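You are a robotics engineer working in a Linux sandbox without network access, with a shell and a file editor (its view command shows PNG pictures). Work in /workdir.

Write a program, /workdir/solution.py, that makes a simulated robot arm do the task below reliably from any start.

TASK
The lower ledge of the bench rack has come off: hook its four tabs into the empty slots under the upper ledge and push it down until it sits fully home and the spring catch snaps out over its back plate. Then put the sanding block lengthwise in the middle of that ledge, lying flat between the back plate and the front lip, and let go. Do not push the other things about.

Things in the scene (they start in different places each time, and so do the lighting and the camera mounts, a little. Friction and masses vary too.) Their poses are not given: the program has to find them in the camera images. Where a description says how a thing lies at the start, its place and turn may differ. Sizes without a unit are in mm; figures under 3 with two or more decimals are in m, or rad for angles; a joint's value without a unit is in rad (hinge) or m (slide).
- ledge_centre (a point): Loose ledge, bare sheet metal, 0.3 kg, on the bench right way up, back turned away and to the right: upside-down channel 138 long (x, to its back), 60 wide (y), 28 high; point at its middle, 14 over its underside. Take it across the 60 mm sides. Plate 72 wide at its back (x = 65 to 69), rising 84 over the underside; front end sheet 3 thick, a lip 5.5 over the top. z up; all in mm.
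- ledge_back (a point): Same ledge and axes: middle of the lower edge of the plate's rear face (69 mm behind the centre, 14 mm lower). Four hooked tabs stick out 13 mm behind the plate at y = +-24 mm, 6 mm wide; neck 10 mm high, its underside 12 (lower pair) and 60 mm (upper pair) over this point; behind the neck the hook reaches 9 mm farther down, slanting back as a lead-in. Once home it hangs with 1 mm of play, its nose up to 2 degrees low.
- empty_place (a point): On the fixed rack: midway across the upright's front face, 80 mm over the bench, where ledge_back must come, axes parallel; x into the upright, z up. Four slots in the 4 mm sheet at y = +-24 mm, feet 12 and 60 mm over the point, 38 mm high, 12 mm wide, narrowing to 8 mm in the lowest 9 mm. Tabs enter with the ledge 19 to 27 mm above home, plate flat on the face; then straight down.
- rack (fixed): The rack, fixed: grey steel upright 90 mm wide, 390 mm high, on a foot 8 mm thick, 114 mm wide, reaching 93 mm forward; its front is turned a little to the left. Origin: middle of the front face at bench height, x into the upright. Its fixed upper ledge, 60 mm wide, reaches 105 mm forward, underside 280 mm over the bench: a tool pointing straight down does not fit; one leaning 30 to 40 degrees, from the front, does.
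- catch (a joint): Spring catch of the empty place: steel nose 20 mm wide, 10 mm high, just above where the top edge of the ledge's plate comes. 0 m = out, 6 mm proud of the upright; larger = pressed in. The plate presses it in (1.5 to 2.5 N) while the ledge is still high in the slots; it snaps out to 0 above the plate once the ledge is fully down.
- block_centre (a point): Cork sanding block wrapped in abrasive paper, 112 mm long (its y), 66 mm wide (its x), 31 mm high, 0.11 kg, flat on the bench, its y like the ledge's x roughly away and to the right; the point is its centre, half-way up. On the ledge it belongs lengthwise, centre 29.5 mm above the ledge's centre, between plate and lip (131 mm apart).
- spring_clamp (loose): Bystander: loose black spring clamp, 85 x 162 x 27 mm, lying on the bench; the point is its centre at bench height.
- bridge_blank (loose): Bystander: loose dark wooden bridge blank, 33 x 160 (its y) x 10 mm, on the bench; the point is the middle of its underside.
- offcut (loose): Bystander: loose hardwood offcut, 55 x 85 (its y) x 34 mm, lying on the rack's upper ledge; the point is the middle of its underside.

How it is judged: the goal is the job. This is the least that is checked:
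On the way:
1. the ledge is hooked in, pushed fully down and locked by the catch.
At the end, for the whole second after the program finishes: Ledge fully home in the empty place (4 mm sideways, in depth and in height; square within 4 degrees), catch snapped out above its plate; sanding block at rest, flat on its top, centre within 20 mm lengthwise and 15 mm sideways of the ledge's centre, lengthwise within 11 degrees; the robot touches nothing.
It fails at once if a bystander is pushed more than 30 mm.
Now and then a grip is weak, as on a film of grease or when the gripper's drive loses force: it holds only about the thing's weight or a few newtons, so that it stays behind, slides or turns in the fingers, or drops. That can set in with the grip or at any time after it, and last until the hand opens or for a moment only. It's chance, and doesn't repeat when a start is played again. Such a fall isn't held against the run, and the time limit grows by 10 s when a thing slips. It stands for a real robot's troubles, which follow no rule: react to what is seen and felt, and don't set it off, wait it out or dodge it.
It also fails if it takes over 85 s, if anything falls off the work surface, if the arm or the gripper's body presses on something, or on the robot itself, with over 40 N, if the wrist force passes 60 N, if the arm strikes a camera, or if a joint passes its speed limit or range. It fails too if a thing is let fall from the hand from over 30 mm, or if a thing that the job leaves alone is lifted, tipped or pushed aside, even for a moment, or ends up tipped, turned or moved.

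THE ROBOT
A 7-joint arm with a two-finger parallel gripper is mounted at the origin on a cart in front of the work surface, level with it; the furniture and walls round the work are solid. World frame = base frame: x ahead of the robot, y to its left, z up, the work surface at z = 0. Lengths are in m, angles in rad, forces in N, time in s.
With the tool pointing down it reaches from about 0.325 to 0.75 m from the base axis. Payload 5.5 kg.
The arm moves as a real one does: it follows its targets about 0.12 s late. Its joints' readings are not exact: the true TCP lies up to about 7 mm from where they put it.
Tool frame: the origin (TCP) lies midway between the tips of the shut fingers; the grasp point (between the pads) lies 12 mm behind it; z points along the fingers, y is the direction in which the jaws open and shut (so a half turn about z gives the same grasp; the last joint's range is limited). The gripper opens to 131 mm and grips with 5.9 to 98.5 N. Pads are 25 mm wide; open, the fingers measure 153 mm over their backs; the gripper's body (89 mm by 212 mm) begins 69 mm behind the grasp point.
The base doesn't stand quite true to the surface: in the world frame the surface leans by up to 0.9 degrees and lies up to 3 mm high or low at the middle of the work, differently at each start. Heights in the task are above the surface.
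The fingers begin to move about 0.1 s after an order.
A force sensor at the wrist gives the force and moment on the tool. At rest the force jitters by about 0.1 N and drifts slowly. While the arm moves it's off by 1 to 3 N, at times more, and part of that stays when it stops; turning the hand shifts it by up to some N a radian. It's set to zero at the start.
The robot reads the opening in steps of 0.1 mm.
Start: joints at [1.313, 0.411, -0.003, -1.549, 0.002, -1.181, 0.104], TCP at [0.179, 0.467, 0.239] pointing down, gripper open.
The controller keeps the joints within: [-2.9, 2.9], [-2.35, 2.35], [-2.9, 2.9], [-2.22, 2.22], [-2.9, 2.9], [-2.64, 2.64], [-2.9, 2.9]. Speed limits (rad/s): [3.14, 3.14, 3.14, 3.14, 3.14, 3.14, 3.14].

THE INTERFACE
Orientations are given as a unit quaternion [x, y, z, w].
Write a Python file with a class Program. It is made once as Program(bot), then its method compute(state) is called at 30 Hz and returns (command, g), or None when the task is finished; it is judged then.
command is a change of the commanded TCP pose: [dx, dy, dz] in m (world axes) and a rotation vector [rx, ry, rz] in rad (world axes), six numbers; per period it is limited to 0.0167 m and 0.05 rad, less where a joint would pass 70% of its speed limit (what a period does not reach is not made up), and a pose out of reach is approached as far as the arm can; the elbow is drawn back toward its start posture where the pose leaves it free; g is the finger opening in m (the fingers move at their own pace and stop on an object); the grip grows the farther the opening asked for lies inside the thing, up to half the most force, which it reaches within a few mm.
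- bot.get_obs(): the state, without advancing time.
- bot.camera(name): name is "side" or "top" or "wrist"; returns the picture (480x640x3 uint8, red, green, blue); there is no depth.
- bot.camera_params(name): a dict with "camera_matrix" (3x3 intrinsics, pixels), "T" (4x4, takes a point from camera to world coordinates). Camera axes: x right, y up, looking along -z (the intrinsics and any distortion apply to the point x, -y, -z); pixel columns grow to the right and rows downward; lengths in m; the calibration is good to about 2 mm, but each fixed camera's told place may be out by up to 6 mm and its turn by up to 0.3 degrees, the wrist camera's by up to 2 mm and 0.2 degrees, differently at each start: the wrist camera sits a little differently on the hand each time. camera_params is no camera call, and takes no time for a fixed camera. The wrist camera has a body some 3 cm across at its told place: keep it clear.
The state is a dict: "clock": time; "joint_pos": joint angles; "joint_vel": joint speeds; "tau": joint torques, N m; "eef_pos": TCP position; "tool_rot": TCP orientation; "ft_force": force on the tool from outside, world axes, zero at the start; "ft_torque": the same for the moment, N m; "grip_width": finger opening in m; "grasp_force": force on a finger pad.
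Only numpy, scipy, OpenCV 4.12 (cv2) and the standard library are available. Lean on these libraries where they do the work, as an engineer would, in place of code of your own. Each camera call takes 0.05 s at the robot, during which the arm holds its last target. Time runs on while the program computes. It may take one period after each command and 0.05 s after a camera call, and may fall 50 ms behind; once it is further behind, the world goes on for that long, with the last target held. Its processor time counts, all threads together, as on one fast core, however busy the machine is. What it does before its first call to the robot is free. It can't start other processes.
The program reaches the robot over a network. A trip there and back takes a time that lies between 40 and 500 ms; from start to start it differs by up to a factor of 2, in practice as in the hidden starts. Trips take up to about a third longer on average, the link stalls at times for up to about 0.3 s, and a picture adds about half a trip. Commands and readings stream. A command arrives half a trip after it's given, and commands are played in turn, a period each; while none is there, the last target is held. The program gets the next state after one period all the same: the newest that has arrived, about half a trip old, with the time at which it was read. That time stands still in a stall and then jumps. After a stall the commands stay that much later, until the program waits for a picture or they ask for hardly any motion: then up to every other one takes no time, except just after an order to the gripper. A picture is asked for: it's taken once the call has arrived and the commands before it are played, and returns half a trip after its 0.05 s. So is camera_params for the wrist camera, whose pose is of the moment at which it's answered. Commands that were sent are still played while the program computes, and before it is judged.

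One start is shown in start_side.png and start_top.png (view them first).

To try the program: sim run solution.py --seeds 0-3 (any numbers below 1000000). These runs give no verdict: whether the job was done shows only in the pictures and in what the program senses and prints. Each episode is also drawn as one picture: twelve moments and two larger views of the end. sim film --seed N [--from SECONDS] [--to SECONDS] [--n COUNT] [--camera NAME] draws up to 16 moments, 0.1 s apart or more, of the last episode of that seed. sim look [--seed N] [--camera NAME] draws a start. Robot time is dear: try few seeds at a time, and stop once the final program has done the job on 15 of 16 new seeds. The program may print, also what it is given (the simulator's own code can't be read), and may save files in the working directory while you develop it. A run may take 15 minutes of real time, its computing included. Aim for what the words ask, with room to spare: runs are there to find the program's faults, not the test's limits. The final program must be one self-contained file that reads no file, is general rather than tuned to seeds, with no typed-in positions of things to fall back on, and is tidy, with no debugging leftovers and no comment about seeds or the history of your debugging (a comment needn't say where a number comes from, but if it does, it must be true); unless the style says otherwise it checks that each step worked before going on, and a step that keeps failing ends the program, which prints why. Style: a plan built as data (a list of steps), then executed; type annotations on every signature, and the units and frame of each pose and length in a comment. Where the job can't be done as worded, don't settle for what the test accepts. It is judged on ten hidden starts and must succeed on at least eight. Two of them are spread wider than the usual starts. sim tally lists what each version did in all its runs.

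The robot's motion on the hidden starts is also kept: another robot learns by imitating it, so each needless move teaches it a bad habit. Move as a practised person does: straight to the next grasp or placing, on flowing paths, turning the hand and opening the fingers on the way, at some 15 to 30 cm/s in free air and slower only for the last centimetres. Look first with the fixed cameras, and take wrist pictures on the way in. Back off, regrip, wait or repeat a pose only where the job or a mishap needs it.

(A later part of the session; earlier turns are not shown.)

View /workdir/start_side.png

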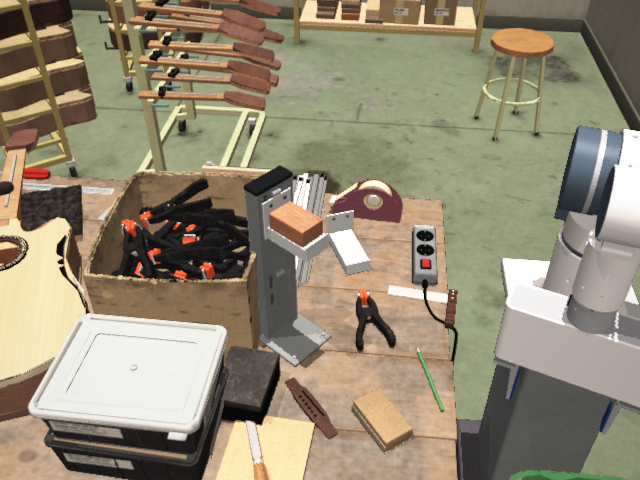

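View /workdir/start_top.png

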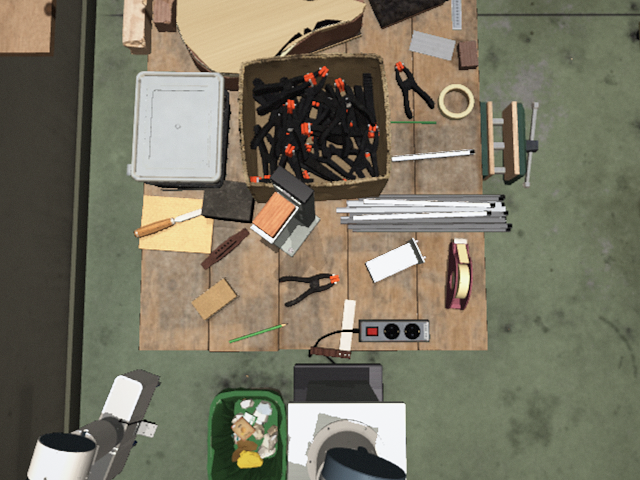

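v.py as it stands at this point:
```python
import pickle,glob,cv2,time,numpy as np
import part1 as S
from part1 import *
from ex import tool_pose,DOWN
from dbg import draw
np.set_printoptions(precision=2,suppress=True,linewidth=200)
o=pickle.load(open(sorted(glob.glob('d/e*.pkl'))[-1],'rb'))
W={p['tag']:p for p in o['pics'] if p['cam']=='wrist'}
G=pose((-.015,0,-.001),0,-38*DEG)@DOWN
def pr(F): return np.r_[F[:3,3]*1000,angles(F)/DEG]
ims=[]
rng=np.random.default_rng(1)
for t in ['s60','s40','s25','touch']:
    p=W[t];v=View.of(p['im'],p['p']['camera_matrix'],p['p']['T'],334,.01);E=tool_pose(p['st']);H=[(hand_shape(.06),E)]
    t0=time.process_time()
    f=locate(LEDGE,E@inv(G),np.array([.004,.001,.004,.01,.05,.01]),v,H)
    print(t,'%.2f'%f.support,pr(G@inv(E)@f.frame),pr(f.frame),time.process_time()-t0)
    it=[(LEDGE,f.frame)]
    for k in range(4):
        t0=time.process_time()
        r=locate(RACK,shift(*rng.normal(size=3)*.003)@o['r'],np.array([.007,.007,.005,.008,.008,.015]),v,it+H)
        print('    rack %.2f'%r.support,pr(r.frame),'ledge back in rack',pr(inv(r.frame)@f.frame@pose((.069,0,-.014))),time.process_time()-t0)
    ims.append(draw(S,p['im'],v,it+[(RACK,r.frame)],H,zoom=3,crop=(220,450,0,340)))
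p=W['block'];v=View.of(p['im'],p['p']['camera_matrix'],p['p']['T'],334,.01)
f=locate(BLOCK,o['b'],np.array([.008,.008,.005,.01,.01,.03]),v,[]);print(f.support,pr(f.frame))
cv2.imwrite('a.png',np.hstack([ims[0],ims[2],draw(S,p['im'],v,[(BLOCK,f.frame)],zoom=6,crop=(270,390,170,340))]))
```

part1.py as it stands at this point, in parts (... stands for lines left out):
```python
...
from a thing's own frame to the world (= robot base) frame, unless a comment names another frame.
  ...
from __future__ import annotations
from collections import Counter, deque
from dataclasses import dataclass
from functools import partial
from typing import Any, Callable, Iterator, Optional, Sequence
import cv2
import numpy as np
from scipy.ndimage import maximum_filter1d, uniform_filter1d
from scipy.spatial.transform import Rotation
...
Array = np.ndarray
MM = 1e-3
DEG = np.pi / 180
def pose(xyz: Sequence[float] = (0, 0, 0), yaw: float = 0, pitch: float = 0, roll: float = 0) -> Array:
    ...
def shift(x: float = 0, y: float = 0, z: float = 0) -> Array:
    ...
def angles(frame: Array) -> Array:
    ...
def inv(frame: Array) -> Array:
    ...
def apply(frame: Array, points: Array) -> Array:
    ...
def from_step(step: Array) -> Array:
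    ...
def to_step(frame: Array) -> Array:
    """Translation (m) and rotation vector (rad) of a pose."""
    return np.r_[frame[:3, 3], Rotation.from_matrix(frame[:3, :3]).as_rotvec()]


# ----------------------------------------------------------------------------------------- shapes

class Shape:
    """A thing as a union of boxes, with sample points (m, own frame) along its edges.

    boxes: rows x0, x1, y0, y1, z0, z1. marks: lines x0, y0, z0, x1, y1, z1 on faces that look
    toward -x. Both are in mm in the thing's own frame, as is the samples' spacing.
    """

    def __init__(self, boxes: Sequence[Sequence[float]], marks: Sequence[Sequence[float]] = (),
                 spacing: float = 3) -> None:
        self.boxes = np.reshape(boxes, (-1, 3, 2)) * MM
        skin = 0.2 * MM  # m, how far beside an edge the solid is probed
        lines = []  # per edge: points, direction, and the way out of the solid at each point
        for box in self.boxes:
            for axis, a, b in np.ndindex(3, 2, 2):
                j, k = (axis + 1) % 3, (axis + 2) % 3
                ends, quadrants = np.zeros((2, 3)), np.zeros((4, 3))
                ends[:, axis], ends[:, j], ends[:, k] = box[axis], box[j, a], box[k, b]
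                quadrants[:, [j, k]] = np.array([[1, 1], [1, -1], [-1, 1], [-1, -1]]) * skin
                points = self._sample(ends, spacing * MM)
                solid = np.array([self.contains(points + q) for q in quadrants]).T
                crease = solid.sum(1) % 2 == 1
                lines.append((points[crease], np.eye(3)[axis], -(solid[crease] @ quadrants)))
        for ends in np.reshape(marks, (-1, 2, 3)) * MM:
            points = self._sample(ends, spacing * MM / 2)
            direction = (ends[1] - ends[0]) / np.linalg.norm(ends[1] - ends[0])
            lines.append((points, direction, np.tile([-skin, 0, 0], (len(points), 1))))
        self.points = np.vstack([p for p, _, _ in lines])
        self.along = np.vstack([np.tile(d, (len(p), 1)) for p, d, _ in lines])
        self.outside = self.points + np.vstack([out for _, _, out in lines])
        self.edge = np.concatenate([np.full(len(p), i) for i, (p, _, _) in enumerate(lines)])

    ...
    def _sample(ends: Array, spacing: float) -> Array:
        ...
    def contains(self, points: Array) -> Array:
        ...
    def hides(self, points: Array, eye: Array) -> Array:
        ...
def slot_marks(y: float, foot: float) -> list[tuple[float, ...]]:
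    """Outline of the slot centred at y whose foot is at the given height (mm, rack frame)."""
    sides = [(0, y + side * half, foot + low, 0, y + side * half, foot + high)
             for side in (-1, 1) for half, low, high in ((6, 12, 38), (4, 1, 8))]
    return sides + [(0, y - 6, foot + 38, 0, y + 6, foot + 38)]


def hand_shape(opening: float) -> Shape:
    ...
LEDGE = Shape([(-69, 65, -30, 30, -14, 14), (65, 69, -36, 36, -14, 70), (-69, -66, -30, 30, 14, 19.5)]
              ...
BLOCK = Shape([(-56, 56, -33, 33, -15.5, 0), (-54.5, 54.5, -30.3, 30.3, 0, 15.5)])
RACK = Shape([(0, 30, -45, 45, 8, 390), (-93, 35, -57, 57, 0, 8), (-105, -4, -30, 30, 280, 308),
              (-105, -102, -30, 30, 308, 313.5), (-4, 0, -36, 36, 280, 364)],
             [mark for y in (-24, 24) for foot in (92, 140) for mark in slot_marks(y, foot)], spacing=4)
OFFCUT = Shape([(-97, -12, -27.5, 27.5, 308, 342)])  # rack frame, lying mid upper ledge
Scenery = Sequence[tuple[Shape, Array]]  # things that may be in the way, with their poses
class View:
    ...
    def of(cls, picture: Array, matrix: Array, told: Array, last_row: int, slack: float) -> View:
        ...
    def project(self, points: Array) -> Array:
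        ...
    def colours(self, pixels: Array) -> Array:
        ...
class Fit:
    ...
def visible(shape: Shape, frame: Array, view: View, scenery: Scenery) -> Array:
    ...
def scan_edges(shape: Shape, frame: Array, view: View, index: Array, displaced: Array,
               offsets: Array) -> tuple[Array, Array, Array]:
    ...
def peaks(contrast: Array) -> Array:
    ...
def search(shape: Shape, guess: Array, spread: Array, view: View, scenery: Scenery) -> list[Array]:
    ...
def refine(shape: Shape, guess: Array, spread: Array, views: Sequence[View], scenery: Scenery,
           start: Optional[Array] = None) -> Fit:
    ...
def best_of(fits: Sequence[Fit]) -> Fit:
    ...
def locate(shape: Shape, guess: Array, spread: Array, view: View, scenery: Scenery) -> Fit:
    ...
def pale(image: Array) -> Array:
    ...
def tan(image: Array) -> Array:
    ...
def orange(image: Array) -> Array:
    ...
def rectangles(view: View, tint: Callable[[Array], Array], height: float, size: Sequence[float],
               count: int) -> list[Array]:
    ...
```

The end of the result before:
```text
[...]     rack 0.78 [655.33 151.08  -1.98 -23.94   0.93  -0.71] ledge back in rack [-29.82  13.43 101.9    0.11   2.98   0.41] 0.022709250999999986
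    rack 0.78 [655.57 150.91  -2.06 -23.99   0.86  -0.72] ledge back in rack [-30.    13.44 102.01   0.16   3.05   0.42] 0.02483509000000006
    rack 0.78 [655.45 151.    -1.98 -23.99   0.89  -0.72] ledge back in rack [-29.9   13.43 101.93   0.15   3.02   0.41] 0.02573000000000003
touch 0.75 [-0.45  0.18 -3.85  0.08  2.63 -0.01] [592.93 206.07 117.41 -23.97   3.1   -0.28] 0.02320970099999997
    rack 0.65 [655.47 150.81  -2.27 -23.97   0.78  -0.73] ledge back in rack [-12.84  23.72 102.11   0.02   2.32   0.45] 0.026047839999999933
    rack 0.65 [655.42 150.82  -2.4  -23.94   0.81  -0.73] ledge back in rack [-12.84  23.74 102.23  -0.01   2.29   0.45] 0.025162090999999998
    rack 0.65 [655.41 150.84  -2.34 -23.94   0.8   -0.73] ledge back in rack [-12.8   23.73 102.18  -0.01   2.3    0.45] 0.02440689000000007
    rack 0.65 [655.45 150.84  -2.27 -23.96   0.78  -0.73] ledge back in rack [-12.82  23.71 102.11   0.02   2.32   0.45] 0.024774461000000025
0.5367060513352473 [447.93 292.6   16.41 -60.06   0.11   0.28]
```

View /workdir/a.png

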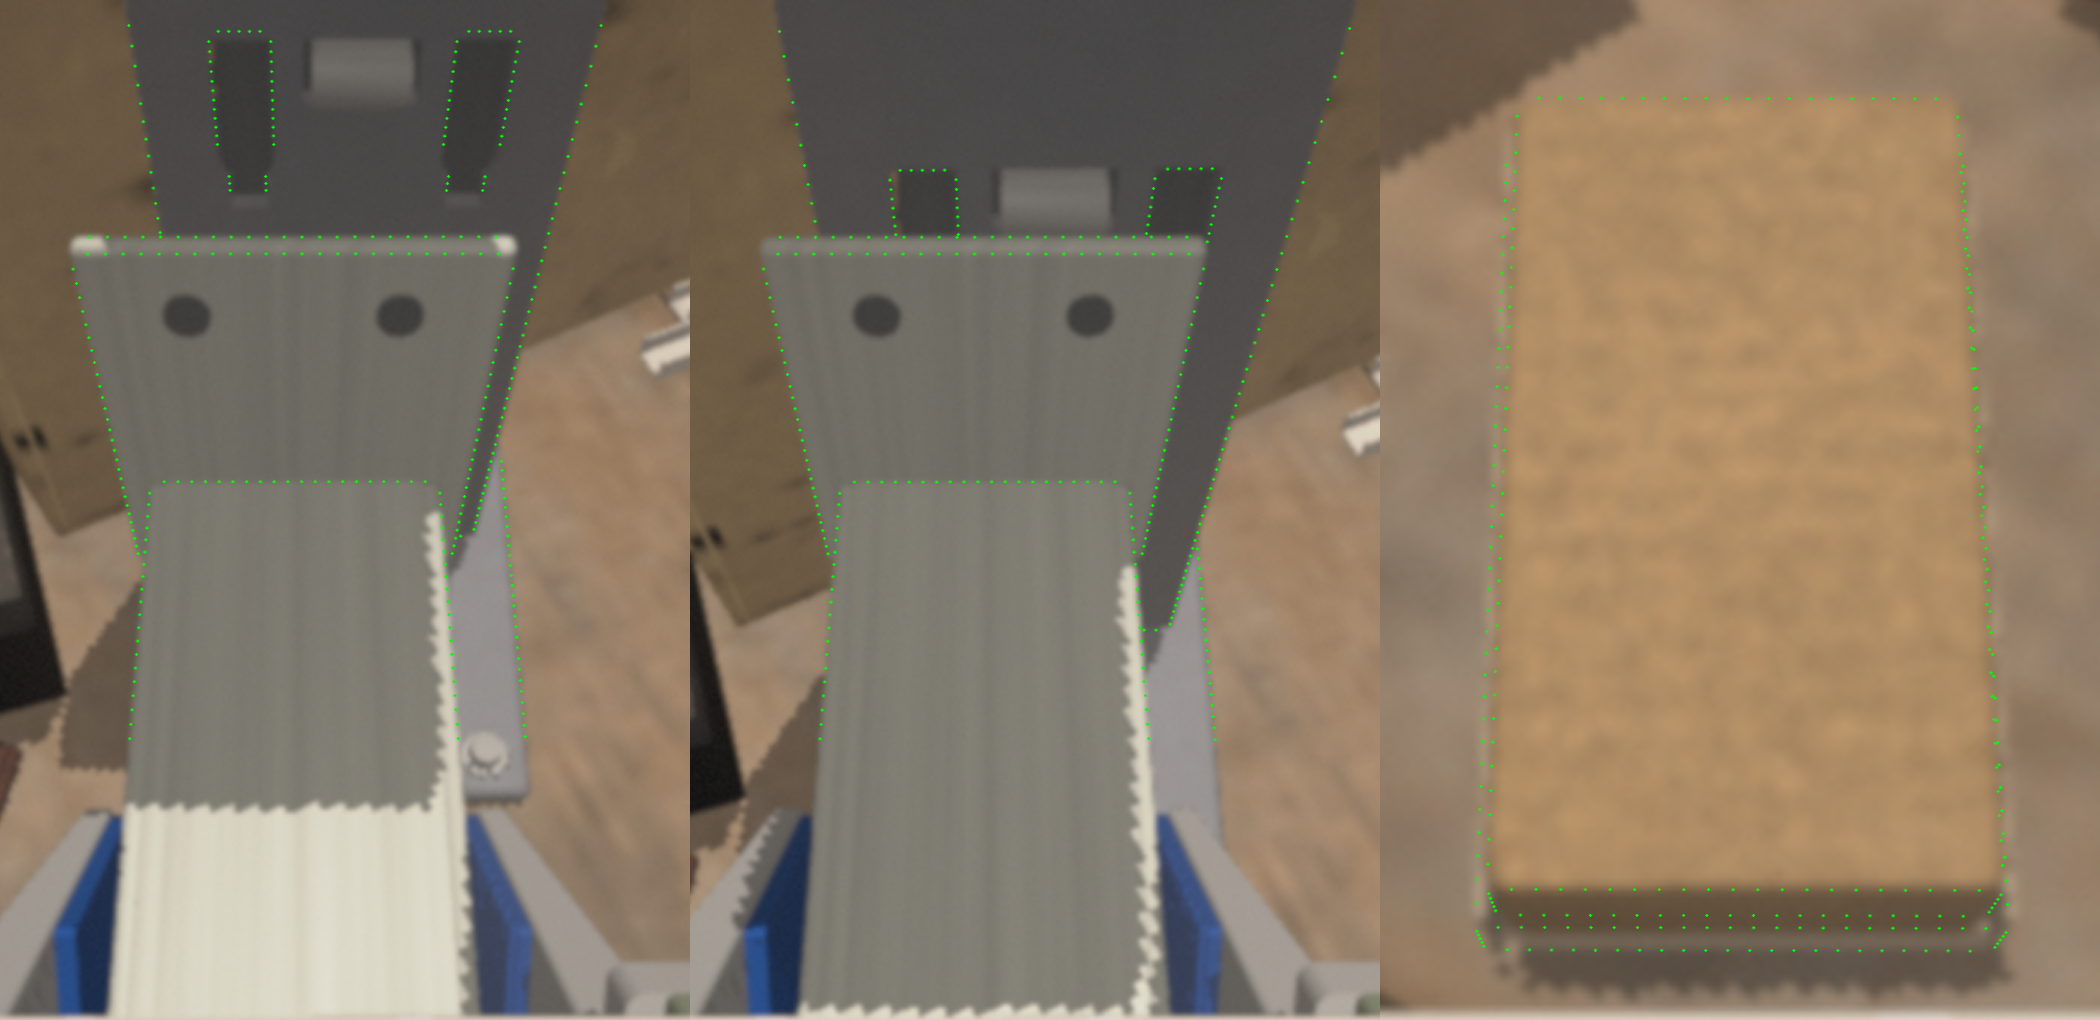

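```bash
cd /workdir; python3 - <<'E'
s=open('part1.py').read()
s=s.replace('''    boxes: rows x0, x1, y0, y1, z0, z1. marks: lines x0, y0, z0, x1, y1, z1 on faces that look
    toward -x. Both are in mm in the thing's own frame, as is the samples' spacing.''','''    boxes: rows x0, x1, y0, y1, z0, z1. marks: lines x0, y0, z0, x1, y1, z1 that are seen in or
    through the face x = 0. Both are in mm in the thing's own frame, as is the samples' spacing.''')
s=s.replace('''            points = self._sample(ends, spacing * MM / 2)
''','''            points = np.linspace(*ends, 14)[1:-1]
''').replace("np.tile([-skin, 0, 0], (len","np.tile([-skin - ends[0, 0], 0, 0], (len")
s=s.replace('''    sides = [(0, y + side * half, foot + low, 0, y + side * half, foot + high)
             for side in (-1, 1) for half, low, high in ((6, 12, 38), (4, 1, 8))]
    return sides + [(0, y - 6, foot + 38, 0, y + 6, foot + 38)]''','''    sides = [(0, y + side, foot + 12, 0, y + side, foot + 38) for side in (-6, 6)]
    sill = [(depth, y - 3.5, foot, depth, y + 3.5, foot) for depth in (0, 4)]
    return sides + sill + [(0, y - 5.5, foot + 38, 0, y + 5.5, foot + 38)]''')
open('part1.py','w').write(s)
E
OMP_NUM_THREADS=1 python3 v.py
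cat > part2.py <<'E'
# -------------------------------------------------------------------------------------------- arm

PERIOD = 1 / 30  # s
LAG = 9  # periods from a command until the readings show it
TURN_RATE = 1.2  # rad/s, of the hand
DOWN = np.diag([1.0, -1, -1, 1])  # tool pointing down, camera toward +x
STIFFNESS = 8000.0  # N/m, of the arm in contact

Motion = Iterator[Array]  # one tool pose per period
Leg = tuple[Array, float]  # tool pose to pass, and the speed (m/s) on the way there


class StepFailed(Exception):
    """A step's check did not hold; the text says why."""


def require(condition: bool, otherwise: str) -> None:
    if not condition:
        raise StepFailed(otherwise)


def path(start: Array, legs: Sequence[Leg], blend: float) -> list[Array]:
    """Tool poses, one per period, along straight legs smoothed over the blend time (s)."""
    knots = np.array([np.r_[f[:3, 3], angles(f @ DOWN)] for f in [start, *(frame for frame, _ in legs)]])
    times = np.cumsum([0.0] + [max(np.linalg.norm(change[:3]) / speed, np.linalg.norm(change[3:]) / TURN_RATE, 1e-4)
                               for change, (_, speed) in zip(np.diff(knots, axis=0), legs)])
    count = round(blend / PERIOD)
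    window = np.hanning(count + 2)[1:-1]
    clock = np.arange(2 - count, times[-1] / PERIOD + count) * PERIOD
    smooth = np.array([np.convolve(np.interp(clock, times, column), window / window.sum(), "valid")
                       for column in knots.T]).T
    return [pose(row[:3], *row[3:]) @ DOWN for row in smooth]


class Arm:
    """The robot: its readings, its cameras, and the moves it can make."""

    def __init__(self, bot: Any) -> None:
        self.bot = bot
        self.lenses = {name: bot.camera_params(name) for name in ("top", "side", "wrist")}
        self.state: dict[str, Any] = bot.get_obs()
        self.start = self.tool  # tool pose at the start, clear of the fixed cameras' view
        self.target = self.tool  # tool pose that the commands so far lead to
        self.mount = inv(self.tool) @ self.lenses["wrist"]["T"]  # wrist camera, tool frame
        self.opening = float(self.state["grip_width"])  # m, finger opening asked for
        self.nudge = np.zeros(3)  # m, world: correction to go with the next command
        self.clocks: deque[float] = deque(maxlen=3)  # s, of the latest readings

    @property
    def tool(self) -> Array:
        """Tool pose as last read."""
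        frame = shift(*self.state["eef_pos"])
        frame[:3, :3] = Rotation.from_quat(self.state["tool_rot"]).as_matrix()
        return frame

    @property
    def force(self) -> Array:
        """Force on the tool (N, world)."""
        return np.array(self.state["ft_force"])

    @property
    def stalled(self) -> bool:
        return len(self.clocks) == self.clocks.maxlen and self.clocks[0] == self.clocks[-1]

    def sense(self, state: dict[str, Any]) -> None:
        self.state = state
        self.clocks.append(state["clock"])

    def command(self, target: Array) -> tuple[Array, float]:
        """The robot command that leads on to the given tool pose."""
        turn = Rotation.from_matrix(target[:3, :3] @ self.target[:3, :3].T).as_rotvec()
        change = np.r_[target[:3, 3] - self.target[:3, 3] + self.nudge, turn]
        self.target, self.nudge = target, np.zeros(3)
        return change, self.opening

    def fixed_views(self) -> list[View]:
        return [View.of(self.bot.camera(name), self.lenses[name]["camera_matrix"], self.lenses[name]["T"], 476, 2.0)
                for name in ("top", "side")]

    def wrist_view(self) -> View:
        """Take a wrist picture at rest; later moves count from where the arm really stands."""
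        picture = self.bot.camera("wrist")
        self.sense(self.bot.get_obs())
        self.target = self.tool
        return View.of(picture, self.lenses["wrist"]["camera_matrix"], self.tool @ self.mount, 334, 0.01)

    def hand(self) -> Scenery:
        return [(hand_shape(self.state["grip_width"]), self.tool)]

    def hold(self, periods: int) -> Motion:
        for _ in range(periods):
            yield self.target

    def move(self, *legs: Leg, settle: int = 0) -> Motion:
        """Move through free air, then let the arm catch up for some periods."""
        yield from path(self.target, legs, blend=0.45)
        yield from self.hold(settle)

    def press(self, legs: Sequence[Leg], direction: Array, touch: float, unloaded: Array,
              lean: Optional[Array] = None) -> Motion:
        """Follow the legs, the last one slowly, until something pushes back with the touch force (N).

        direction: of the last leg (unit vector, world). unloaded: force reading in free air (N, world).
        lean: force to keep up against a face on the way (N, world).
        Across the direction the joints' friction is steered out, and the arm gives way to forces.
        """
        targets, creep = path(self.target, legs, blend=0.3), legs[-1][1]
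        slow_from = (legs[-2][0] if len(legs) > 1 else self.target)[:3, 3]
        across = np.eye(3) - np.outer(direction, direction)
        steered = across if lean is None else across - np.outer(lean, lean) / (lean @ lean)
        sent = deque([self.target[:3, 3]] * LAG, maxlen=LAG)
        for target in targets + targets[-1:] * LAG:
            while self.stalled:
                yield self.target
            here, load = self.tool[:3, 3], self.force - unloaded
            slow = (here - slow_from) @ direction > 0
            if -load @ direction > (touch if slow else touch + 8):
                overrun = min((self.target[:3, 3] - sent[0]) @ direction, 3 * LAG * PERIOD * creep)
                yield shift(*(-overrun * direction)) @ self.target
                return
            self.nudge = 0.06 * steered @ (sent[0] - here)
            if lean is not None:
                self.nudge += 0.07 * across @ (load + lean) / STIFFNESS
            sent.append(target[:3, 3])
            yield target
        raise StepFailed("no contact where one was expected")


# -------------------------------------------------------------------------------------------- job

@dataclass
class Thing:
    """One of the two things to be moved. Lengths in m."""
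    name: str
    shape: Shape
    width: float  # across which it is gripped
    bottom: float  # depth of its underside below its centre
    top_size: tuple[float, float]  # of its top face
    tint: Callable[[Array], Array]
    frame: Optional[Array] = None  # its pose when last seen
    grip: Optional[Array] = None  # tool pose in its frame


FAST, NEAR, CREEP = 0.28, 0.07, 0.012  # m/s: in free air, near a thing, into contact
HOME = shift(-69 * MM, 0, 94 * MM)  # ledge when home, rack frame
PLATE_FOOT = shift(69 * MM, 0, -14 * MM)  # lower edge of the plate's rear face, ledge frame
ENTRY_HEIGHT = 23 * MM  # over home, where the tabs pass the slots
ON_LEDGE = shift(-0.5 * MM, 0, 29.5 * MM)  # block in its place, ledge frame
CAMERA_LIMIT = -136 * MM  # rack x that keeps the wrist camera clear of the upper ledge
WRIST_LENGTH = 0.384  # m, from the wrist joint to the TCP
WRIST_RADIUS = 0.30  # m, the least distance from the base axis to which the wrist folds
FINGER_GAP = 10 * MM  # on each side of a thing before gripping it
CONFIRMED = 0.4  # least support of a fit that is believed


def spread(x: float, y: float, z: float, roll: float, pitch: float, yaw: float) -> Array:
    """Uncertainty of a pose, from mm along and degrees about its own axes to m and rad."""
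    return np.r_[np.array([x, y, z]) * MM, np.array([roll, pitch, yaw]) * DEG]


class Job:
    """What is known of the scene, and the steps that work on it."""

    def __init__(self, arm: Arm) -> None:
        self.arm = arm
        self.ledge = Thing("ledge", LEDGE, 60 * MM, 14 * MM, (131 * MM, 60 * MM), pale)
        self.block = Thing("block", BLOCK, 66 * MM, 15.5 * MM, (112 * MM, 66 * MM), tan)
        self.rack = np.eye(4)  # rack pose
        self.held: Optional[Thing] = None
        self.unloaded = np.zeros(3)  # N, world: force reading with the held thing in free air

    def scenery(self) -> Scenery:
        return [(RACK, self.rack), (OFFCUT, self.rack), *self.arm.hand()]

    def watch(self) -> None:
        require(np.linalg.norm(self.arm.force) < 42, "the hand ran into something")
        if self.held:
            require(self.arm.state["grip_width"] > self.held.width - 12 * MM, f"the {self.held.name} slipped out")

    def grip_for(self, thing: Thing) -> Array:
        """Tool pose in the thing's frame: leaning as far as the arm can reach it, and so far toward
        the thing's nose that the wrist camera stays in front of the upper ledge."""
        for lean in np.arange(37, 29, -1) * DEG:
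            turn = pose(pitch=-lean) @ DOWN
            grip = shift(CAMERA_LIMIT - HOME[0, 3] - (turn @ self.arm.mount)[0, 3], 0, 12 * MM - thing.bottom) @ turn
            if np.linalg.norm((thing.frame @ grip @ shift(z=-WRIST_LENGTH))[:2, 3]) > WRIST_RADIUS:
                break
        return grip

    def round_rack(self, beside: Array, height: float) -> list[Leg]:
        """A leg that keeps the hand in front of the rack on its way to or from a tool pose beside it."""
        local = inv(self.rack) @ beside
        if abs(local[1, 3]) < 0.15 or local[0, 3] < -0.17:
            return []
        yaw, pitch, _ = angles(local @ DOWN)
        return [(self.rack @ pose((-0.165, np.copysign(0.11, local[1, 3]), height), yaw / 3, pitch) @ DOWN, FAST)]

    def find(self, thing: Thing, views: Sequence[View]) -> None:
        guesses = [top @ shift(z=-thing.bottom)
                   for top in rectangles(views[0], thing.tint, 2 * thing.bottom, thing.top_size, 3)]
        fit = best_of([refine(thing.shape, guess, spread(10, 10, 3, 0.6, 0.6, 10), views, self.scenery())
                       for guess in guesses])
        print(thing.name, fit.support) #DBG
        require(fit.support > CONFIRMED, f"the {thing.name} is not to be seen")
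        thing.frame = fit.frame

    def survey(self) -> Motion:
        views = self.arm.fixed_views()
        offcuts = rectangles(views[0], orange, 342 * MM, (85 * MM, 55 * MM), 4)
        guesses = [top @ shift(53 * MM, 0, -342 * MM) for top in offcuts]
        fit = best_of([refine(RACK, guess, spread(10, 10, 3, 0.6, 0.6, 10), views, [(OFFCUT, guess)])
                       for guess in guesses])
        print('rack', fit.support) #DBG
        require(fit.support > CONFIRMED, "the rack is not to be seen")
        self.rack = fit.frame
        self.find(self.ledge, views)
        self.find(self.block, views)
        yield self.arm.target

    def reach(self, thing: Thing) -> Motion:
        arm = self.arm
        thing.grip = self.grip_for(thing)
        above = thing.frame @ shift(-0.015, 0, 0.07) @ thing.grip
        here = inv(self.rack) @ arm.target
        legs = []
        if here[0, 3] > -0.12 and abs(here[1, 3]) < 0.05:
            legs.append((self.rack @ shift(-0.04, 0, 0.045) @ here, 0.15))
            legs += self.round_rack(above, 0.135)
        elif (inv(self.rack) @ above)[1, 3] < -0.1:
            legs.append((pose((0.43, 0.16, 0.16), angles(above @ DOWN)[0] + 0.6, -0.42) @ DOWN, FAST))
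        arm.opening = thing.width + 2 * FINGER_GAP
        yield from arm.move(*legs, (above, FAST), settle=5)
        fit = locate(thing.shape, thing.frame, spread(8, 8, 4, 0.6, 0.6, 2), arm.wrist_view(), self.scenery())
        print('reach', fit.support, to_step(inv(thing.frame) @ fit.frame) * 1000) #DBG
        require(fit.support > CONFIRMED, f"the wrist camera does not find the {thing.name}")
        if thing is self.ledge:
            self.rack = shift(*(fit.frame - thing.frame)[:2, 3]) @ self.rack
        thing.frame = fit.frame

    def grasp(self, thing: Thing) -> Motion:
        arm = self.arm
        yield from arm.move((thing.frame @ shift(z=0.025) @ thing.grip, 0.16), (thing.frame @ thing.grip, NEAR))
        arm.opening = thing.width - 20 * MM
        for _ in range(30):
            yield arm.target
            if arm.state["grasp_force"] > 30:
                break
        print('grasp', arm.state["grip_width"], arm.state["grasp_force"]) #DBG
        require(abs(arm.state["grip_width"] - thing.width) < 8 * MM, f"the fingers missed the {thing.name}")
        self.held = thing

    def carry(self, thing: Thing, to: Array) -> Motion:
        arm = self.arm
        end = to @ thing.grip
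        lifted = shift(z=0.08) @ arm.target
        yield from arm.move((shift(z=0.01) @ arm.target, 0.1), (lifted, FAST),
                            *self.round_rack(lifted, end[2, 3]), (end, 0.22), settle=7)

    def measure_grip(self, thing: Thing, view: View) -> None:
        fit = locate(thing.shape, self.arm.tool @ inv(thing.grip), spread(4, 1.5, 4, 0.5, 3, 0.5), view, self.scenery())
        print('in hand', fit.support, to_step(thing.grip @ inv(self.arm.tool) @ fit.frame) * 1000) #DBG
        require(fit.support > CONFIRMED, f"the {thing.name} has shifted in the fingers")
        thing.frame, thing.grip = fit.frame, inv(fit.frame) @ self.arm.tool
        self.unloaded = self.arm.force

    def present_ledge(self) -> Motion:
        yield from self.carry(self.ledge, self.rack @ shift(-0.058, 0, ENTRY_HEIGHT) @ HOME)
        view = self.arm.wrist_view()
        self.measure_grip(self.ledge, view)
        fit = locate(RACK, self.rack, spread(6, 6, 4, 0.5, 0.5, 1), view, [(LEDGE, self.ledge.frame), *self.arm.hand()])
        print('rack', fit.support, to_step(inv(self.rack) @ fit.frame) * 1000) #DBG
        require(fit.support > CONFIRMED, "the wrist camera does not find the slots")
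        self.rack = fit.frame

    def off_home(self, ledge: Array) -> Array:
        """How far the plate's lower edge is from its place (m, rack frame) for a ledge pose."""
        return (inv(self.rack) @ ledge @ PLATE_FOOT - HOME @ PLATE_FOOT)[:3, 3]

    def hook_ledge(self) -> Motion:
        arm, entry = self.arm, shift(z=ENTRY_HEIGHT) @ HOME @ self.ledge.grip
        legs = [(self.rack @ shift(x) @ entry, speed) for x, speed in ((-0.032, 0.1), (-0.017, 0.03), (0.007, CREEP))]
        yield from arm.press(legs, self.rack[:3, 0], 6.0, self.unloaded)
        off = self.off_home(arm.tool @ inv(self.ledge.grip))
        print('hook', off * 1000) #DBG
        require(off[0] > -5 * MM, "the tabs missed the slots")

    def push_home(self) -> Motion:
        arm, down = self.arm, -self.rack[:3, 2]
        legs = [(shift(*(down * depth)) @ arm.target, speed) for depth, speed in ((0.011, 0.03), (0.034, CREEP))]
        yield from arm.press(legs, down, 11.0, self.unloaded, lean=5.0 * self.rack[:3, 0])
        print('push', self.off_home(arm.tool @ inv(self.ledge.grip)) * 1000) #DBG
        yield from arm.hold(3)
        view = arm.wrist_view()
        self.measure_grip(self.ledge, view)
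        off = self.off_home(self.ledge.frame)
        print('home', off * 1000, angles(inv(self.rack) @ self.ledge.frame) / DEG) #DBG
        require(np.abs(off).max() < 3 * MM, "the ledge is not home")

    def let_go(self, thing: Thing) -> Motion:
        self.held, self.arm.opening = None, thing.width + 2 * FINGER_GAP
        for _ in range(30):
            yield self.arm.target
            if self.arm.state["grip_width"] > thing.width + 2 * MM:
                return
        raise StepFailed("the fingers do not open")

    def present_block(self) -> Motion:
        yield from self.carry(self.block, self.ledge.frame @ shift(-0.03, 0, 0.025) @ ON_LEDGE)
        self.measure_grip(self.block, self.arm.wrist_view())

    def lay_block(self) -> Motion:
        arm, place = self.arm, ON_LEDGE @ self.block.grip
        legs = [(self.ledge.frame @ shift(z=z) @ place, speed) for z, speed in ((0.016, 0.1), (0.005, 0.04), (-0.008, CREEP))]
        yield from arm.press(legs, -self.ledge.frame[:3, 2], 3.5, self.unloaded)
        print('lay', to_step(inv(self.ledge.frame @ place) @ arm.tool) * 1000) #DBG

    def withdraw(self) -> Motion:
        arm = self.arm
        yield from arm.move((arm.target @ shift(z=-0.08), 0.18), settle=5)
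        view = arm.wrist_view()
        fit = locate(BLOCK, self.ledge.frame @ ON_LEDGE, spread(5, 5, 2, 1, 1, 3), view, self.scenery())
        print('end', fit.support, to_step(inv(self.ledge.frame @ ON_LEDGE) @ fit.frame) * 1000) #DBG


@dataclass
class Step:
    name: str
    action: Callable[[], Motion]


def make_plan(job: Job) -> list[Step]:
    return [
        Step("survey the bench", job.survey),
        Step("reach for the ledge", partial(job.reach, job.ledge)),
        Step("grasp the ledge", partial(job.grasp, job.ledge)),
        Step("bring the ledge before the slots", job.present_ledge),
        Step("hook the tabs in", job.hook_ledge),
        Step("push the ledge home", job.push_home),
        Step("let go of the ledge", partial(job.let_go, job.ledge)),
        Step("reach for the block", partial(job.reach, job.block)),
        Step("grasp the block", partial(job.grasp, job.block)),
        Step("bring the block over the ledge", job.present_block),
        Step("lay the block down", job.lay_block),
        Step("let go of the block", partial(job.let_go, job.block)),
        Step("withdraw", job.withdraw),
    ]


class Program:
    def __init__(self, bot: Any) -> None:
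        self.arm = Arm(bot)
        self.job = Job(self.arm)
        self.targets = self.execute(make_plan(self.job))

    def execute(self, plan: Sequence[Step]) -> Motion:
        for step in plan:
            print(f"{self.arm.state['clock']:.1f} {step.name}") #DBG
            try:
                for target in step.action():
                    yield target
                    self.job.watch()
            except StepFailed as failure:
                print(f"Could not {step.name}: {failure}.")
                yield from self.arm.hold(15)
                self.arm.wrist_view(); self.arm.fixed_views()
                return

    def compute(self, state: dict[str, Any]) -> Optional[tuple[Array, float]]:
        self.arm.sense(state)
        target = next(self.targets, None)
        return None if target is None else self.arm.command(target)
E
cat > wrap.py <<'E'


import pickle,time,os
np.set_printoptions(precision=1,suppress=True,linewidth=200)
class _Bot:
    def __init__(s,b,log): s.b,s.log=b,log
    def get_obs(s): return s.b.get_obs()
    def camera_params(s,n): return s.b.camera_params(n)
    def camera(s,n):
        im=s.b.camera(n);j=s.prog.job
        s.log['pics'].append(dict(cam=n,im=im,st=s.b.get_obs(),i=len(s.log['st']),rack=j.rack,l=(j.ledge.frame,j.ledge.grip),b=(j.block.frame,j.block.grip)));return im
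_P=Program
class Program(_P):
    def __init__(s,bot):
        s.log={'st':[],'pics':[]};b=_Bot(bot,s.log);b.prog=s;_P.__init__(s,b)
        s.log.update(lenses=s.arm.lenses,mount=s.arm.mount)
        s.name='d/r%d.pkl'%(int(abs(s.arm.lenses['top']['T'][0,3])*1e7)%100000);print(s.name)
    def compute(s,st):
        c=_P.compute(s,st)
        s.log['st'].append((st,s.arm.target,s.arm.opening,s.job.rack,s.job.unloaded))
        if c is None or np.linalg.norm(st['ft_force'])>50: pickle.dump(s.log,open(s.name,'wb'))
        return c
E
cat > mk.sh <<'E'
cat part1.py part2.py wrap.py > dev.py; cat part1.py part2.py | grep -v '#DBG' > solution.py
E
sh mk.sh; sim run dev.py --seeds 1-2
```

```text
s60 0.76 [-0.47  0.48 -4.24  0.02  3.56 -0.02] [541.98 218.92 119.45 -23.9    3.86  -0.25] 0.029456618000000045
    rack 0.54 [656.35 151.97  -1.16 -24.27   0.89  -0.56] ledge back in rack [-65.46  13.41 101.12   0.4    2.96   0.3 ] 0.033580677
    rack 0.74 [656.44 151.84  -1.66 -24.08   0.78  -0.59] ledge back in rack [-65.35  13.63 101.77   0.21   3.08   0.34] 0.031340657999999966
    rack 0.74 [656.51 151.79  -1.69 -24.09   0.76  -0.6 ] ledge back in rack [-65.41  13.64 101.82   0.22   3.1    0.34] 0.032737837999999964
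    rack 0.74 [656.58 151.76  -1.72 -24.09   0.75  -0.6 ] ledge back in rack [-65.46  13.64 101.86   0.22   3.11   0.34] 0.032421036999999986
s40 0.76 [-0.58  0.54 -4.05  0.09  3.63  0.06] [559.56 210.21 119.07 -23.85   3.95  -0.26] 0.02589089
    rack 0.76 [655.72 151.42  -1.96 -24.05   0.89  -0.62] ledge back in rack [-45.48  13.58 101.76   0.24   3.06   0.35] 0.029497408999999974
    rack 0.76 [655.81 151.36  -1.98 -24.07   0.87  -0.62] ledge back in rack [-45.55  13.58 101.8    0.25   3.09   0.35] 0.030067777999999934
    rack 0.76 [655.68 151.45  -1.92 -24.04   0.89  -0.61] ledge back in rack [-45.43  13.58 101.72   0.23   3.06   0.35] 0.031310877999999986
    rack 0.75 [655.65 151.49  -1.86 -24.03   0.89  -0.6 ] ledge back in rack [-45.38  13.59 101.66   0.21   3.06   0.34] 0.030719648000000044
s25 0.76 [-0.52  0.38 -4.21  0.09  3.61  0.02] [573.51 203.48 118.9  -23.88   3.92  -0.3 ] 0.028294880000000022
    rack 0.77 [655.29 151.09  -2.   -23.9    0.95  -0.71] ledge back in rack [-29.8   13.46 101.92   0.06   2.97   0.41] 0.03104398899999994
    rack 0.77 [655.35 151.08  -1.98 -23.9    0.92  -0.7 ] ledge back in rack [-29.81  13.46 101.91   0.07   2.99   0.4 ] 0.03129067800000007
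    rack 0.77 [655.54 150.92  -2.05 -23.94   0.87  -0.72] ledge back in rack [-29.96  13.48 102.     0.1    3.05   0.42] 0.032500647999999965
    rack 0.77 [655.43 151.    -1.99 -23.93   0.89  -0.71] ledge back in rack [-29.87  13.47 101.93   0.09   3.02   0.41] 0.034754006000000004
touch 0.75 [-0.45  0.18 -3.85  0.08  2.63 -0.01] [592.93 206.07 117.41 -23.97   3.1   -0.28] 0.029452009
    rack 0.69 [655.47 150.76  -2.31 -23.87   0.79  -0.73] ledge back in rack [-12.83  23.78 102.15  -0.08   2.32   0.46] 0.03733796499999997
    rack 0.69 [655.5  150.72  -2.41 -23.86   0.8   -0.73] ledge back in rack [-12.89  23.81 102.24  -0.09   2.31   0.45] 0.03593033599999984
    rack 0.69 [655.53 150.73  -2.33 -23.91   0.78  -0.73] ledge back in rack [-12.9   23.77 102.17  -0.03   2.32   0.45] 0.036960485999999904
    rack 0.68 [655.59 150.73  -2.26 -23.96   0.76  -0.73] ledge back in rack [-12.94  23.74 102.11   0.02   2.34   0.45] 0.03426622700000004
0.5367060513352473 [447.93 292.6   16.41 -60.06   0.11   0.28]
seed 1: stopped at 18.58 s: the force at the wrist passed 60 N (18.58 s, 0.38 s of it while the program computed)
  peaks (forces smoothed over 0.04 s; joint_speed as a share of its limit): {'wrist_N': 64.32, 'joint_speed': 0.4}
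  printed:
    d/r919.pkl
    0.1 survey the bench
    rack 0.5917199189011665
    ledge 0.8185179654493525
    block 0.6823202580414245
    0.9 reach for the ledge
    reach 0.7567138783930014 [10.2 -7.9 -2.4 -7.2  2.  -1.3]
    4.2 grasp the ledge
    grasp 0.059745 49.23783838748932
    5.7 bring the ledge before the slots
    in hand 0.7887107515605319 [-1.8  0.3 -0.2 -4.6  7.5  3.7]
    rack 0.6460881888627621 [ 1.8  1.2 -4.8 -8.8 -1.4  2.9]
    8.3 hook the tabs in
    hook [-0.3  0.  22.8]
    11.0 push the ledge home
    push [-1.1 -1.8 -3.1]
    in hand 0.80319236413834 [  0.5   0.    1.5  -2.5 -53.6  -1.5]
    home [ 0.1 -1.8  0.9] [-0.1 -3.3  0. ]
    13.6 let go of the ledge
    13.9 reach for the block
    reach 0.5740280173150463 [16.7  0.   0.6 -1.3  0.1 -4.4]
    15.8 grasp the block
    grasp 0.06384000000000001 49.24227297306061
    17.4 bring the block over the ledge
seed 2: ran (23.95 s, 0.33 s of it while the program computed)
  peaks (forces smoothed over 0.04 s; joint_speed as a share of its limit): {'wrist_N': 30.16, 'joint_speed': 0.41}
  printed:
    d/r37720.pkl
    0.1 survey the bench
    rack 0.658008476481251
    ledge 0.6810412057114024
    block 0.5615810899196463
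    0.9 reach for the ledge
    reach 0.8603818330548018 [ 4.9 -9.4  2.   2.4 -5.9 -1.8]
    3.7 grasp the ledge
    grasp 0.059745 49.20020341873169
    5.3 bring the ledge before the slots
    in hand 0.8837248434875173 [-2.6 -1.5 -3.1  0.1 56.4  0.2]
    rack 0.7011570758476467 [ -0.7  -7.6  -0.8 -13.1  -2.6  12.9]
    7.5 hook the tabs in
    hook [ 0.5  0.1 22.5]
    10.2 push the ledge home
    push [ 0.5 -0.7  3.9]
    in hand 0.9017861083892817 [  0.2  -0.1   0.4  -0.2 -20.1  -0. ]
    home [0.2 0.2 3. ] [-0.1 -1.3 -0.2]
    12.1 let go of the ledge
    12.4 reach for the block
    reach 0.7263021076035587 [ -5.6 -14.1  -1.4   0.8   0.2  -6.3]
    15.0 grasp the block
    grasp 0.06384000000000001 49.36380922794342
    16.5 bring the block over the ledge
    in hand 0.6467122404242952 [ 0.  -1.  -0.6 -0.8 -8.2  3.8]
    19.3 lay the block down
    lay [0.2 0.1 0.7 3.8 0.6 1.5]
    20.9 let go of the block
    21.2 withdraw
    end 0.7458336698000754 [ 2.5 -1.7  1.3  1.9 -2.3  8.1]
seed 1 drawn, picture: /workdir/pics/film_15_1.png
seed 2 drawn, picture: /workdir/pics/film_15_2.png
2 run
```

View /workdir/pics/film_15_1.png

View /workdir/pics/film_15_2.png

```bash
cd /workdir; cat > tr.py <<'E'
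import pickle,sys,numpy as np
from solution import *
np.set_printoptions(precision=1,suppress=True,linewidth=200)
def tp(st):
    E=shift(*st['eef_pos']);E[:3,:3]=Rotation.from_quat(st['tool_rot']).as_matrix();return E
if __name__=='__main__':
  o=pickle.load(open('d/r%s.pkl'%sys.argv[1],'rb'));a,b,n=float(sys.argv[2]),float(sys.argv[3]),int(sys.argv[4])
  for i,(st,F,g,r,u) in enumerate(o['st']):
    if a<=st['clock']<=b and i%n==0:
        P=lambda F:(inv(r)@F@shift(0,0,0))[:3,3]*1000
        print('%.2f'%st['clock'],P(F),P(tp(st)),'F',r[:3,:3].T@(st['ft_force']-u),'M',np.round(r[:3,:3].T@st['ft_torque']*100),'w %.1f f %.1f'%(st['grip_width']*1000,st['grasp_force']))
E
ls d/r*; python3 tr.py 37720 7.4 12.3 3; sim film --seed 1 --from 17.2 --to 18.6 --n 8
```

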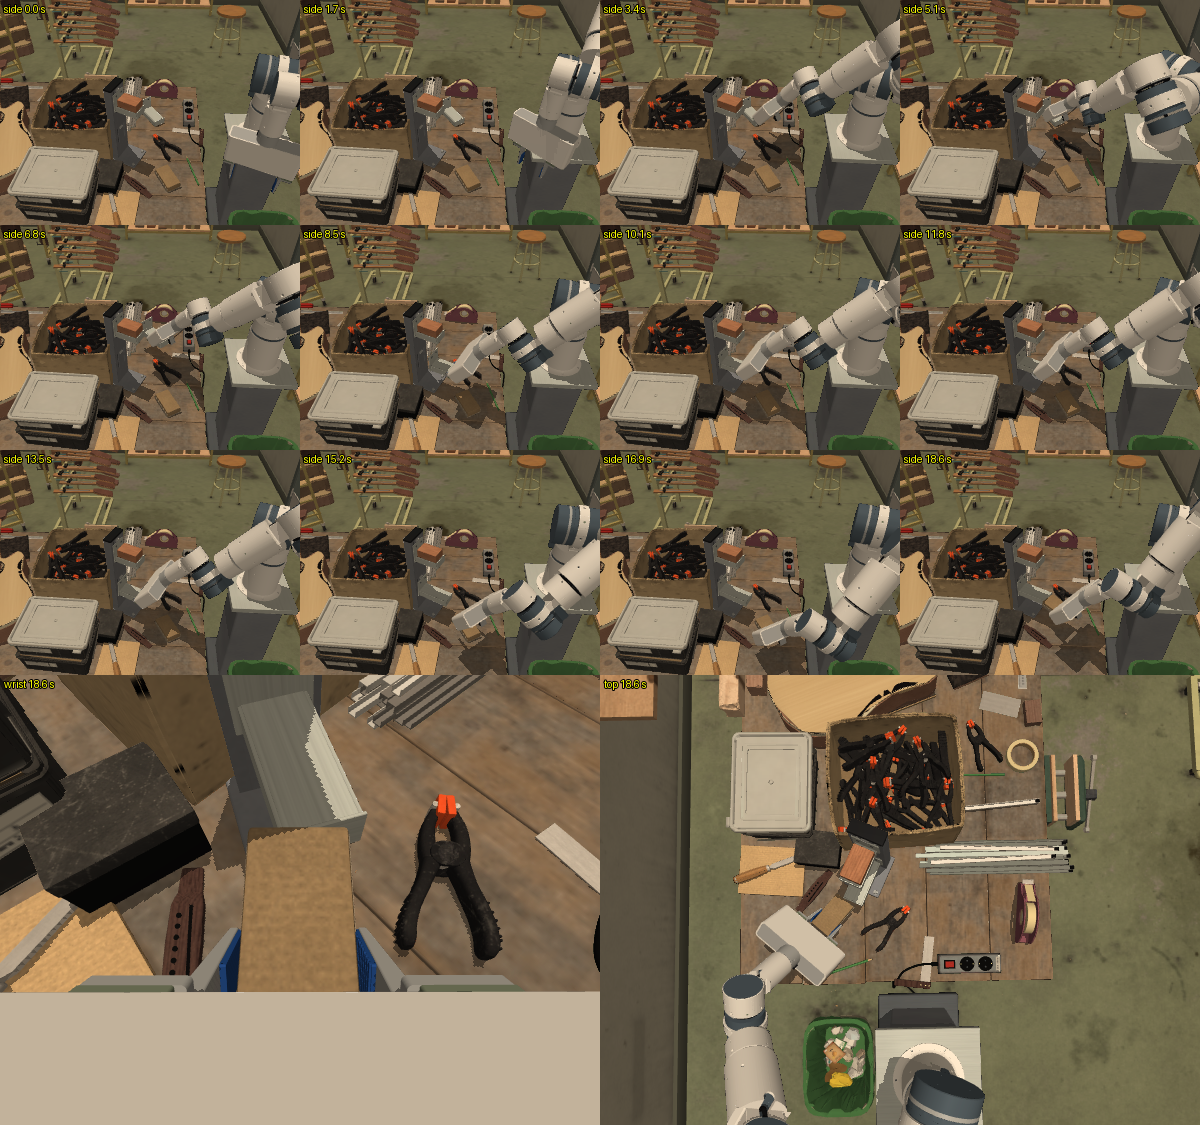

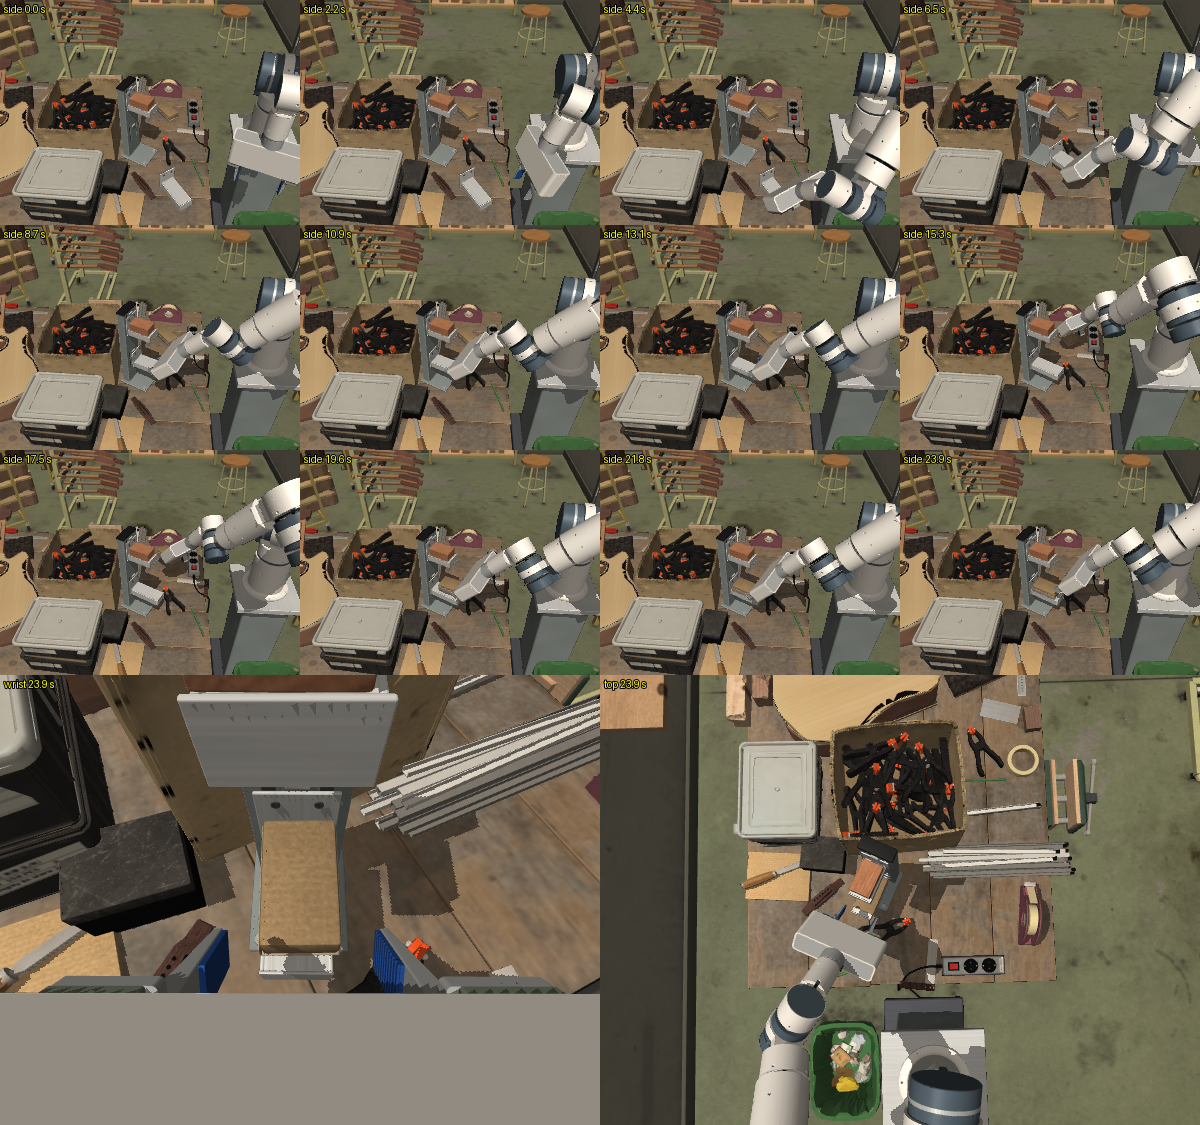

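```text
d/r37720.pkl
7.60 [-138.9    3.6  116.7] [-141.3    5.2  116.9] F [-0.2  0.   0.2] M [ -2. 140.   1.] w 59.7 f 49.2
7.70 [-131.3    2.9  116.9] [-141.2    5.3  117. ] F [-0.2  0.  -0. ] M [ -2. 138.  -0.] w 59.7 f 49.2
7.80 [-121.7    2.1  117.1] [-140.8    5.5  117.2] F [-0.6 -0.1  0.1] M [ -3. 142.  -1.] w 59.7 f 49.2
7.91 [-114.8    1.6  117.3] [-137.7    6.1  117.6] F [-0.9 -0.3  0.6] M [  1. 144.   4.] w 59.7 f 49.2
8.01 [-111.1    1.5  117.3] [-130.4    5.1  117.6] F [-0.3  0.2  1.1] M [ -2. 143.   1.] w 59.7 f 49.3
8.11 [-108.1    1.5  117.3] [-121.5    3.3  117.1] F [0.8 0.2 1.1] M [ -4. 142.  -1.] w 59.7 f 49.3
8.21 [-105.1    1.5  117.3] [-114.8    1.6  116.4] F [ 0.5 -0.5 -0.5] M [ -7. 143.  -5.] w 59.7 f 49.2
8.31 [-102.2    1.5  117.3] [-112.7    3.2  116.5] F [-0.9  0.7 -0.5] M [  2. 156.   5.] w 59.7 f 49.2
8.40 [-100.     1.5  117.3] [-109.8    3.7  117.1] F [0.1 0.4 0.2] M [ -3. 149.   2.] w 59.7 f 49.2
8.50 [-98.6   1.5 117.3] [-105.9    2.5  117.7] F [ 0.5 -0.4  0.1] M [ -5. 147.  -0.] w 59.7 f 49.2
8.61 [-97.4   1.5 117.3] [-102.2    1.8  117.8] F [ 0.2 -0.1 -0.3] M [ -3. 148.   1.] w 59.7 f 49.3
8.71 [-96.2   1.5 117.3] [-99.8   0.9 117.8] F [ 0.2 -0.2 -0.2] M [ -5. 146.  -0.] w 59.7 f 49.2
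8.80 [-95.    1.5 117.3] [-98.4   0.7 117.6] F [ 0.3 -0.3  0.1] M [ -5. 148.  -1.] w 59.7 f 49.2
8.91 [-93.8   1.5 117.3] [-97.3   1.  117.4] F [ 0.  -0.   0.1] M [ -3. 149.   1.] w 59.7 f 49.2
9.01 [-92.6   1.5 117.3] [-96.1   1.6 117.3] F [-0.2 -0.   0.2] M [ -4. 150.   1.] w 59.7 f 49.2
9.10 [-91.4   1.5 117.3] [-95.    1.9 117.2] F [-0.2  0.3  0.2] M [ -1. 148.   2.] w 59.7 f 49.2
9.21 [-90.2   1.5 117.3] [-93.6   1.3 117.3] F [ 0.1 -0.2 -0.2] M [ -4. 148.  -1.] w 59.7 f 49.3
9.30 [-89.    1.5 117.3] [-92.4   1.2 117.3] F [ 0.1 -0.1  0. ] M [ -4. 149.   1.] w 59.7 f 49.3
9.41 [-87.8   1.5 117.3] [-91.1   1.  117.3] F [-0.2  0.   0.2] M [ -4. 149.   0.] w 59.7 f 49.3
9.51 [-86.6   1.5 117.3] [-89.9   0.8 117.3] F [-0.1 -0.5  0.1] M [ -4. 149.   0.] w 59.7 f 49.3
9.60 [-85.4   1.5 117.3] [-88.8   0.8 117.3] F [-0.2 -0.4  0.2] M [ -4. 153.  -1.] w 59.7 f 49.2
9.71 [-84.2   1.5 117.3] [-87.7   0.9 117.2] F [-1.6 -0.4  0.4] M [ -7. 169.  -6.] w 59.7 f 49.3
9.80 [-83.    1.5 117.3] [-86.5   0.9 117.2] F [-2.  -0.5  0.2] M [ -8. 173.  -9.] w 59.7 f 49.3
9.90 [-81.8   1.5 117.3] [-85.3   1.  117.2] F [-2.2 -0.5 -0.1] M [ -9. 175.  -9.] w 59.7 f 49.3
10.01 [-80.6   1.5 117.3] [-84.    1.1 117.2] F [-2.5 -0.5  0.1] M [ -9. 179. -11.] w 59.7 f 49.2
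10.10 [-79.4   1.5 117.3] [-83.    1.3 117.1] F [-5.6 -0.4 -0.3] M [ -6. 221. -21.] w 59.7 f 49.3
10.21 [-82.6   1.5 117.2] [-82.8   1.5 116.6] F [-18.4  -1.    3.5] M [-23. 364. -70.] w 59.7 f 49.3
10.31 [-82.6   1.5 116. ] [-82.7   1.8 116. ] F [-28.6  -1.1   5.1] M [ -32.  515. -107.] w 59.7 f 49.3
10.41 [-82.6   1.5 113.3] [-82.7   1.8 115.6] F [-24.4   0.6   3.9] M [  2. 453. -53.] w 59.7 f 49.3
10.50 [-82.6   1.5 110.3] [-82.8   1.7 115.7] F [-15.1   1.3  -0.3] M [ 22. 360.  -4.] w 59.7 f 49.3
10.60 [-82.6   1.5 107.5] [-82.8   1.4 115.3] F [-13.3   1.9   2.3] M [ 23. 295.  11.] w 59.7 f 49.3
10.70 [-82.6   1.5 105.6] [-82.8  -0.5 113.2] F [-11.7   2.6   3.6] M [ 19. 256.  39.] w 59.7 f 49.2
10.80 [-82.6   1.5 104.3] [-82.8  -0.5 110.4] F [-8.   1.8  2.3] M [ 18. 213.  27.] w 59.7 f 49.3
10.91 [-82.6   1.5 103.1] [-82.8  -0.5 107.6] F [-6.9  1.8  1.9] M [ 21. 203.  35.] w 59.7 f 49.3
11.01 [-82.6   1.5 101.9] [-82.8  -0.4 105.8] F [-6.3  1.5  1.8] M [ 19. 197.  31.] w 59.7 f 49.3
11.11 [-82.6   1.5 100.7] [-82.8  -0.3 104.5] F [-6.2  1.2  1.8] M [ 13. 191.  21.] w 59.7 f 49.3
11.21 [-82.6   1.5  99.5] [-82.8  -0.3 103.4] F [-5.5  0.8  1.7] M [  7. 190.  10.] w 59.7 f 49.2
11.31 [-82.6   1.5  98.3] [-82.7  -0.1 102.2] F [-6.1  0.5  2.4] M [  2. 184.   3.] w 59.7 f 49.2
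11.40 [-82.6   1.5  97.1] [-82.7   0.2 101.2] F [-5.8  0.7  2.3] M [  8. 179.   9.] w 59.7 f 49.2
11.51 [-82.6   1.5  95.9] [-82.7   0.8  99.9] F [-6.1  0.7  2. ] M [  8. 187.  10.] w 59.7 f 49.2
11.60 [-82.6   1.5  94.7] [-82.7   1.   99.1] F [-9.6  0.5  6.4] M [-10. 162.  -9.] w 59.7 f 49.3
11.71 [-82.6   1.5  97.1] [-82.7   1.2  98.2] F [-12.2  -0.1  11. ] M [-22. 117. -31.] w 59.7 f 49.3
11.80 [-82.6   1.5  97.1] [-82.8   1.4  97.1] F [-14.4   0.   12.1] M [-24. 143. -37.] w 59.7 f 49.3
12.18 [-83.5   2.   95.3] [-83.7   2.2  95.7] F [ 0.  -0.2  0.4] M [ -9. 222.  -9.] w 59.7 f 49.2
12.28 [-83.5   2.   95.3] [-84.1   2.7  95.9] F [-0.  -0.4  1. ] M [ -7. 207. -10.] w 59.7 f 49.2
picture: /workdir/pics/part_0_1.png
```

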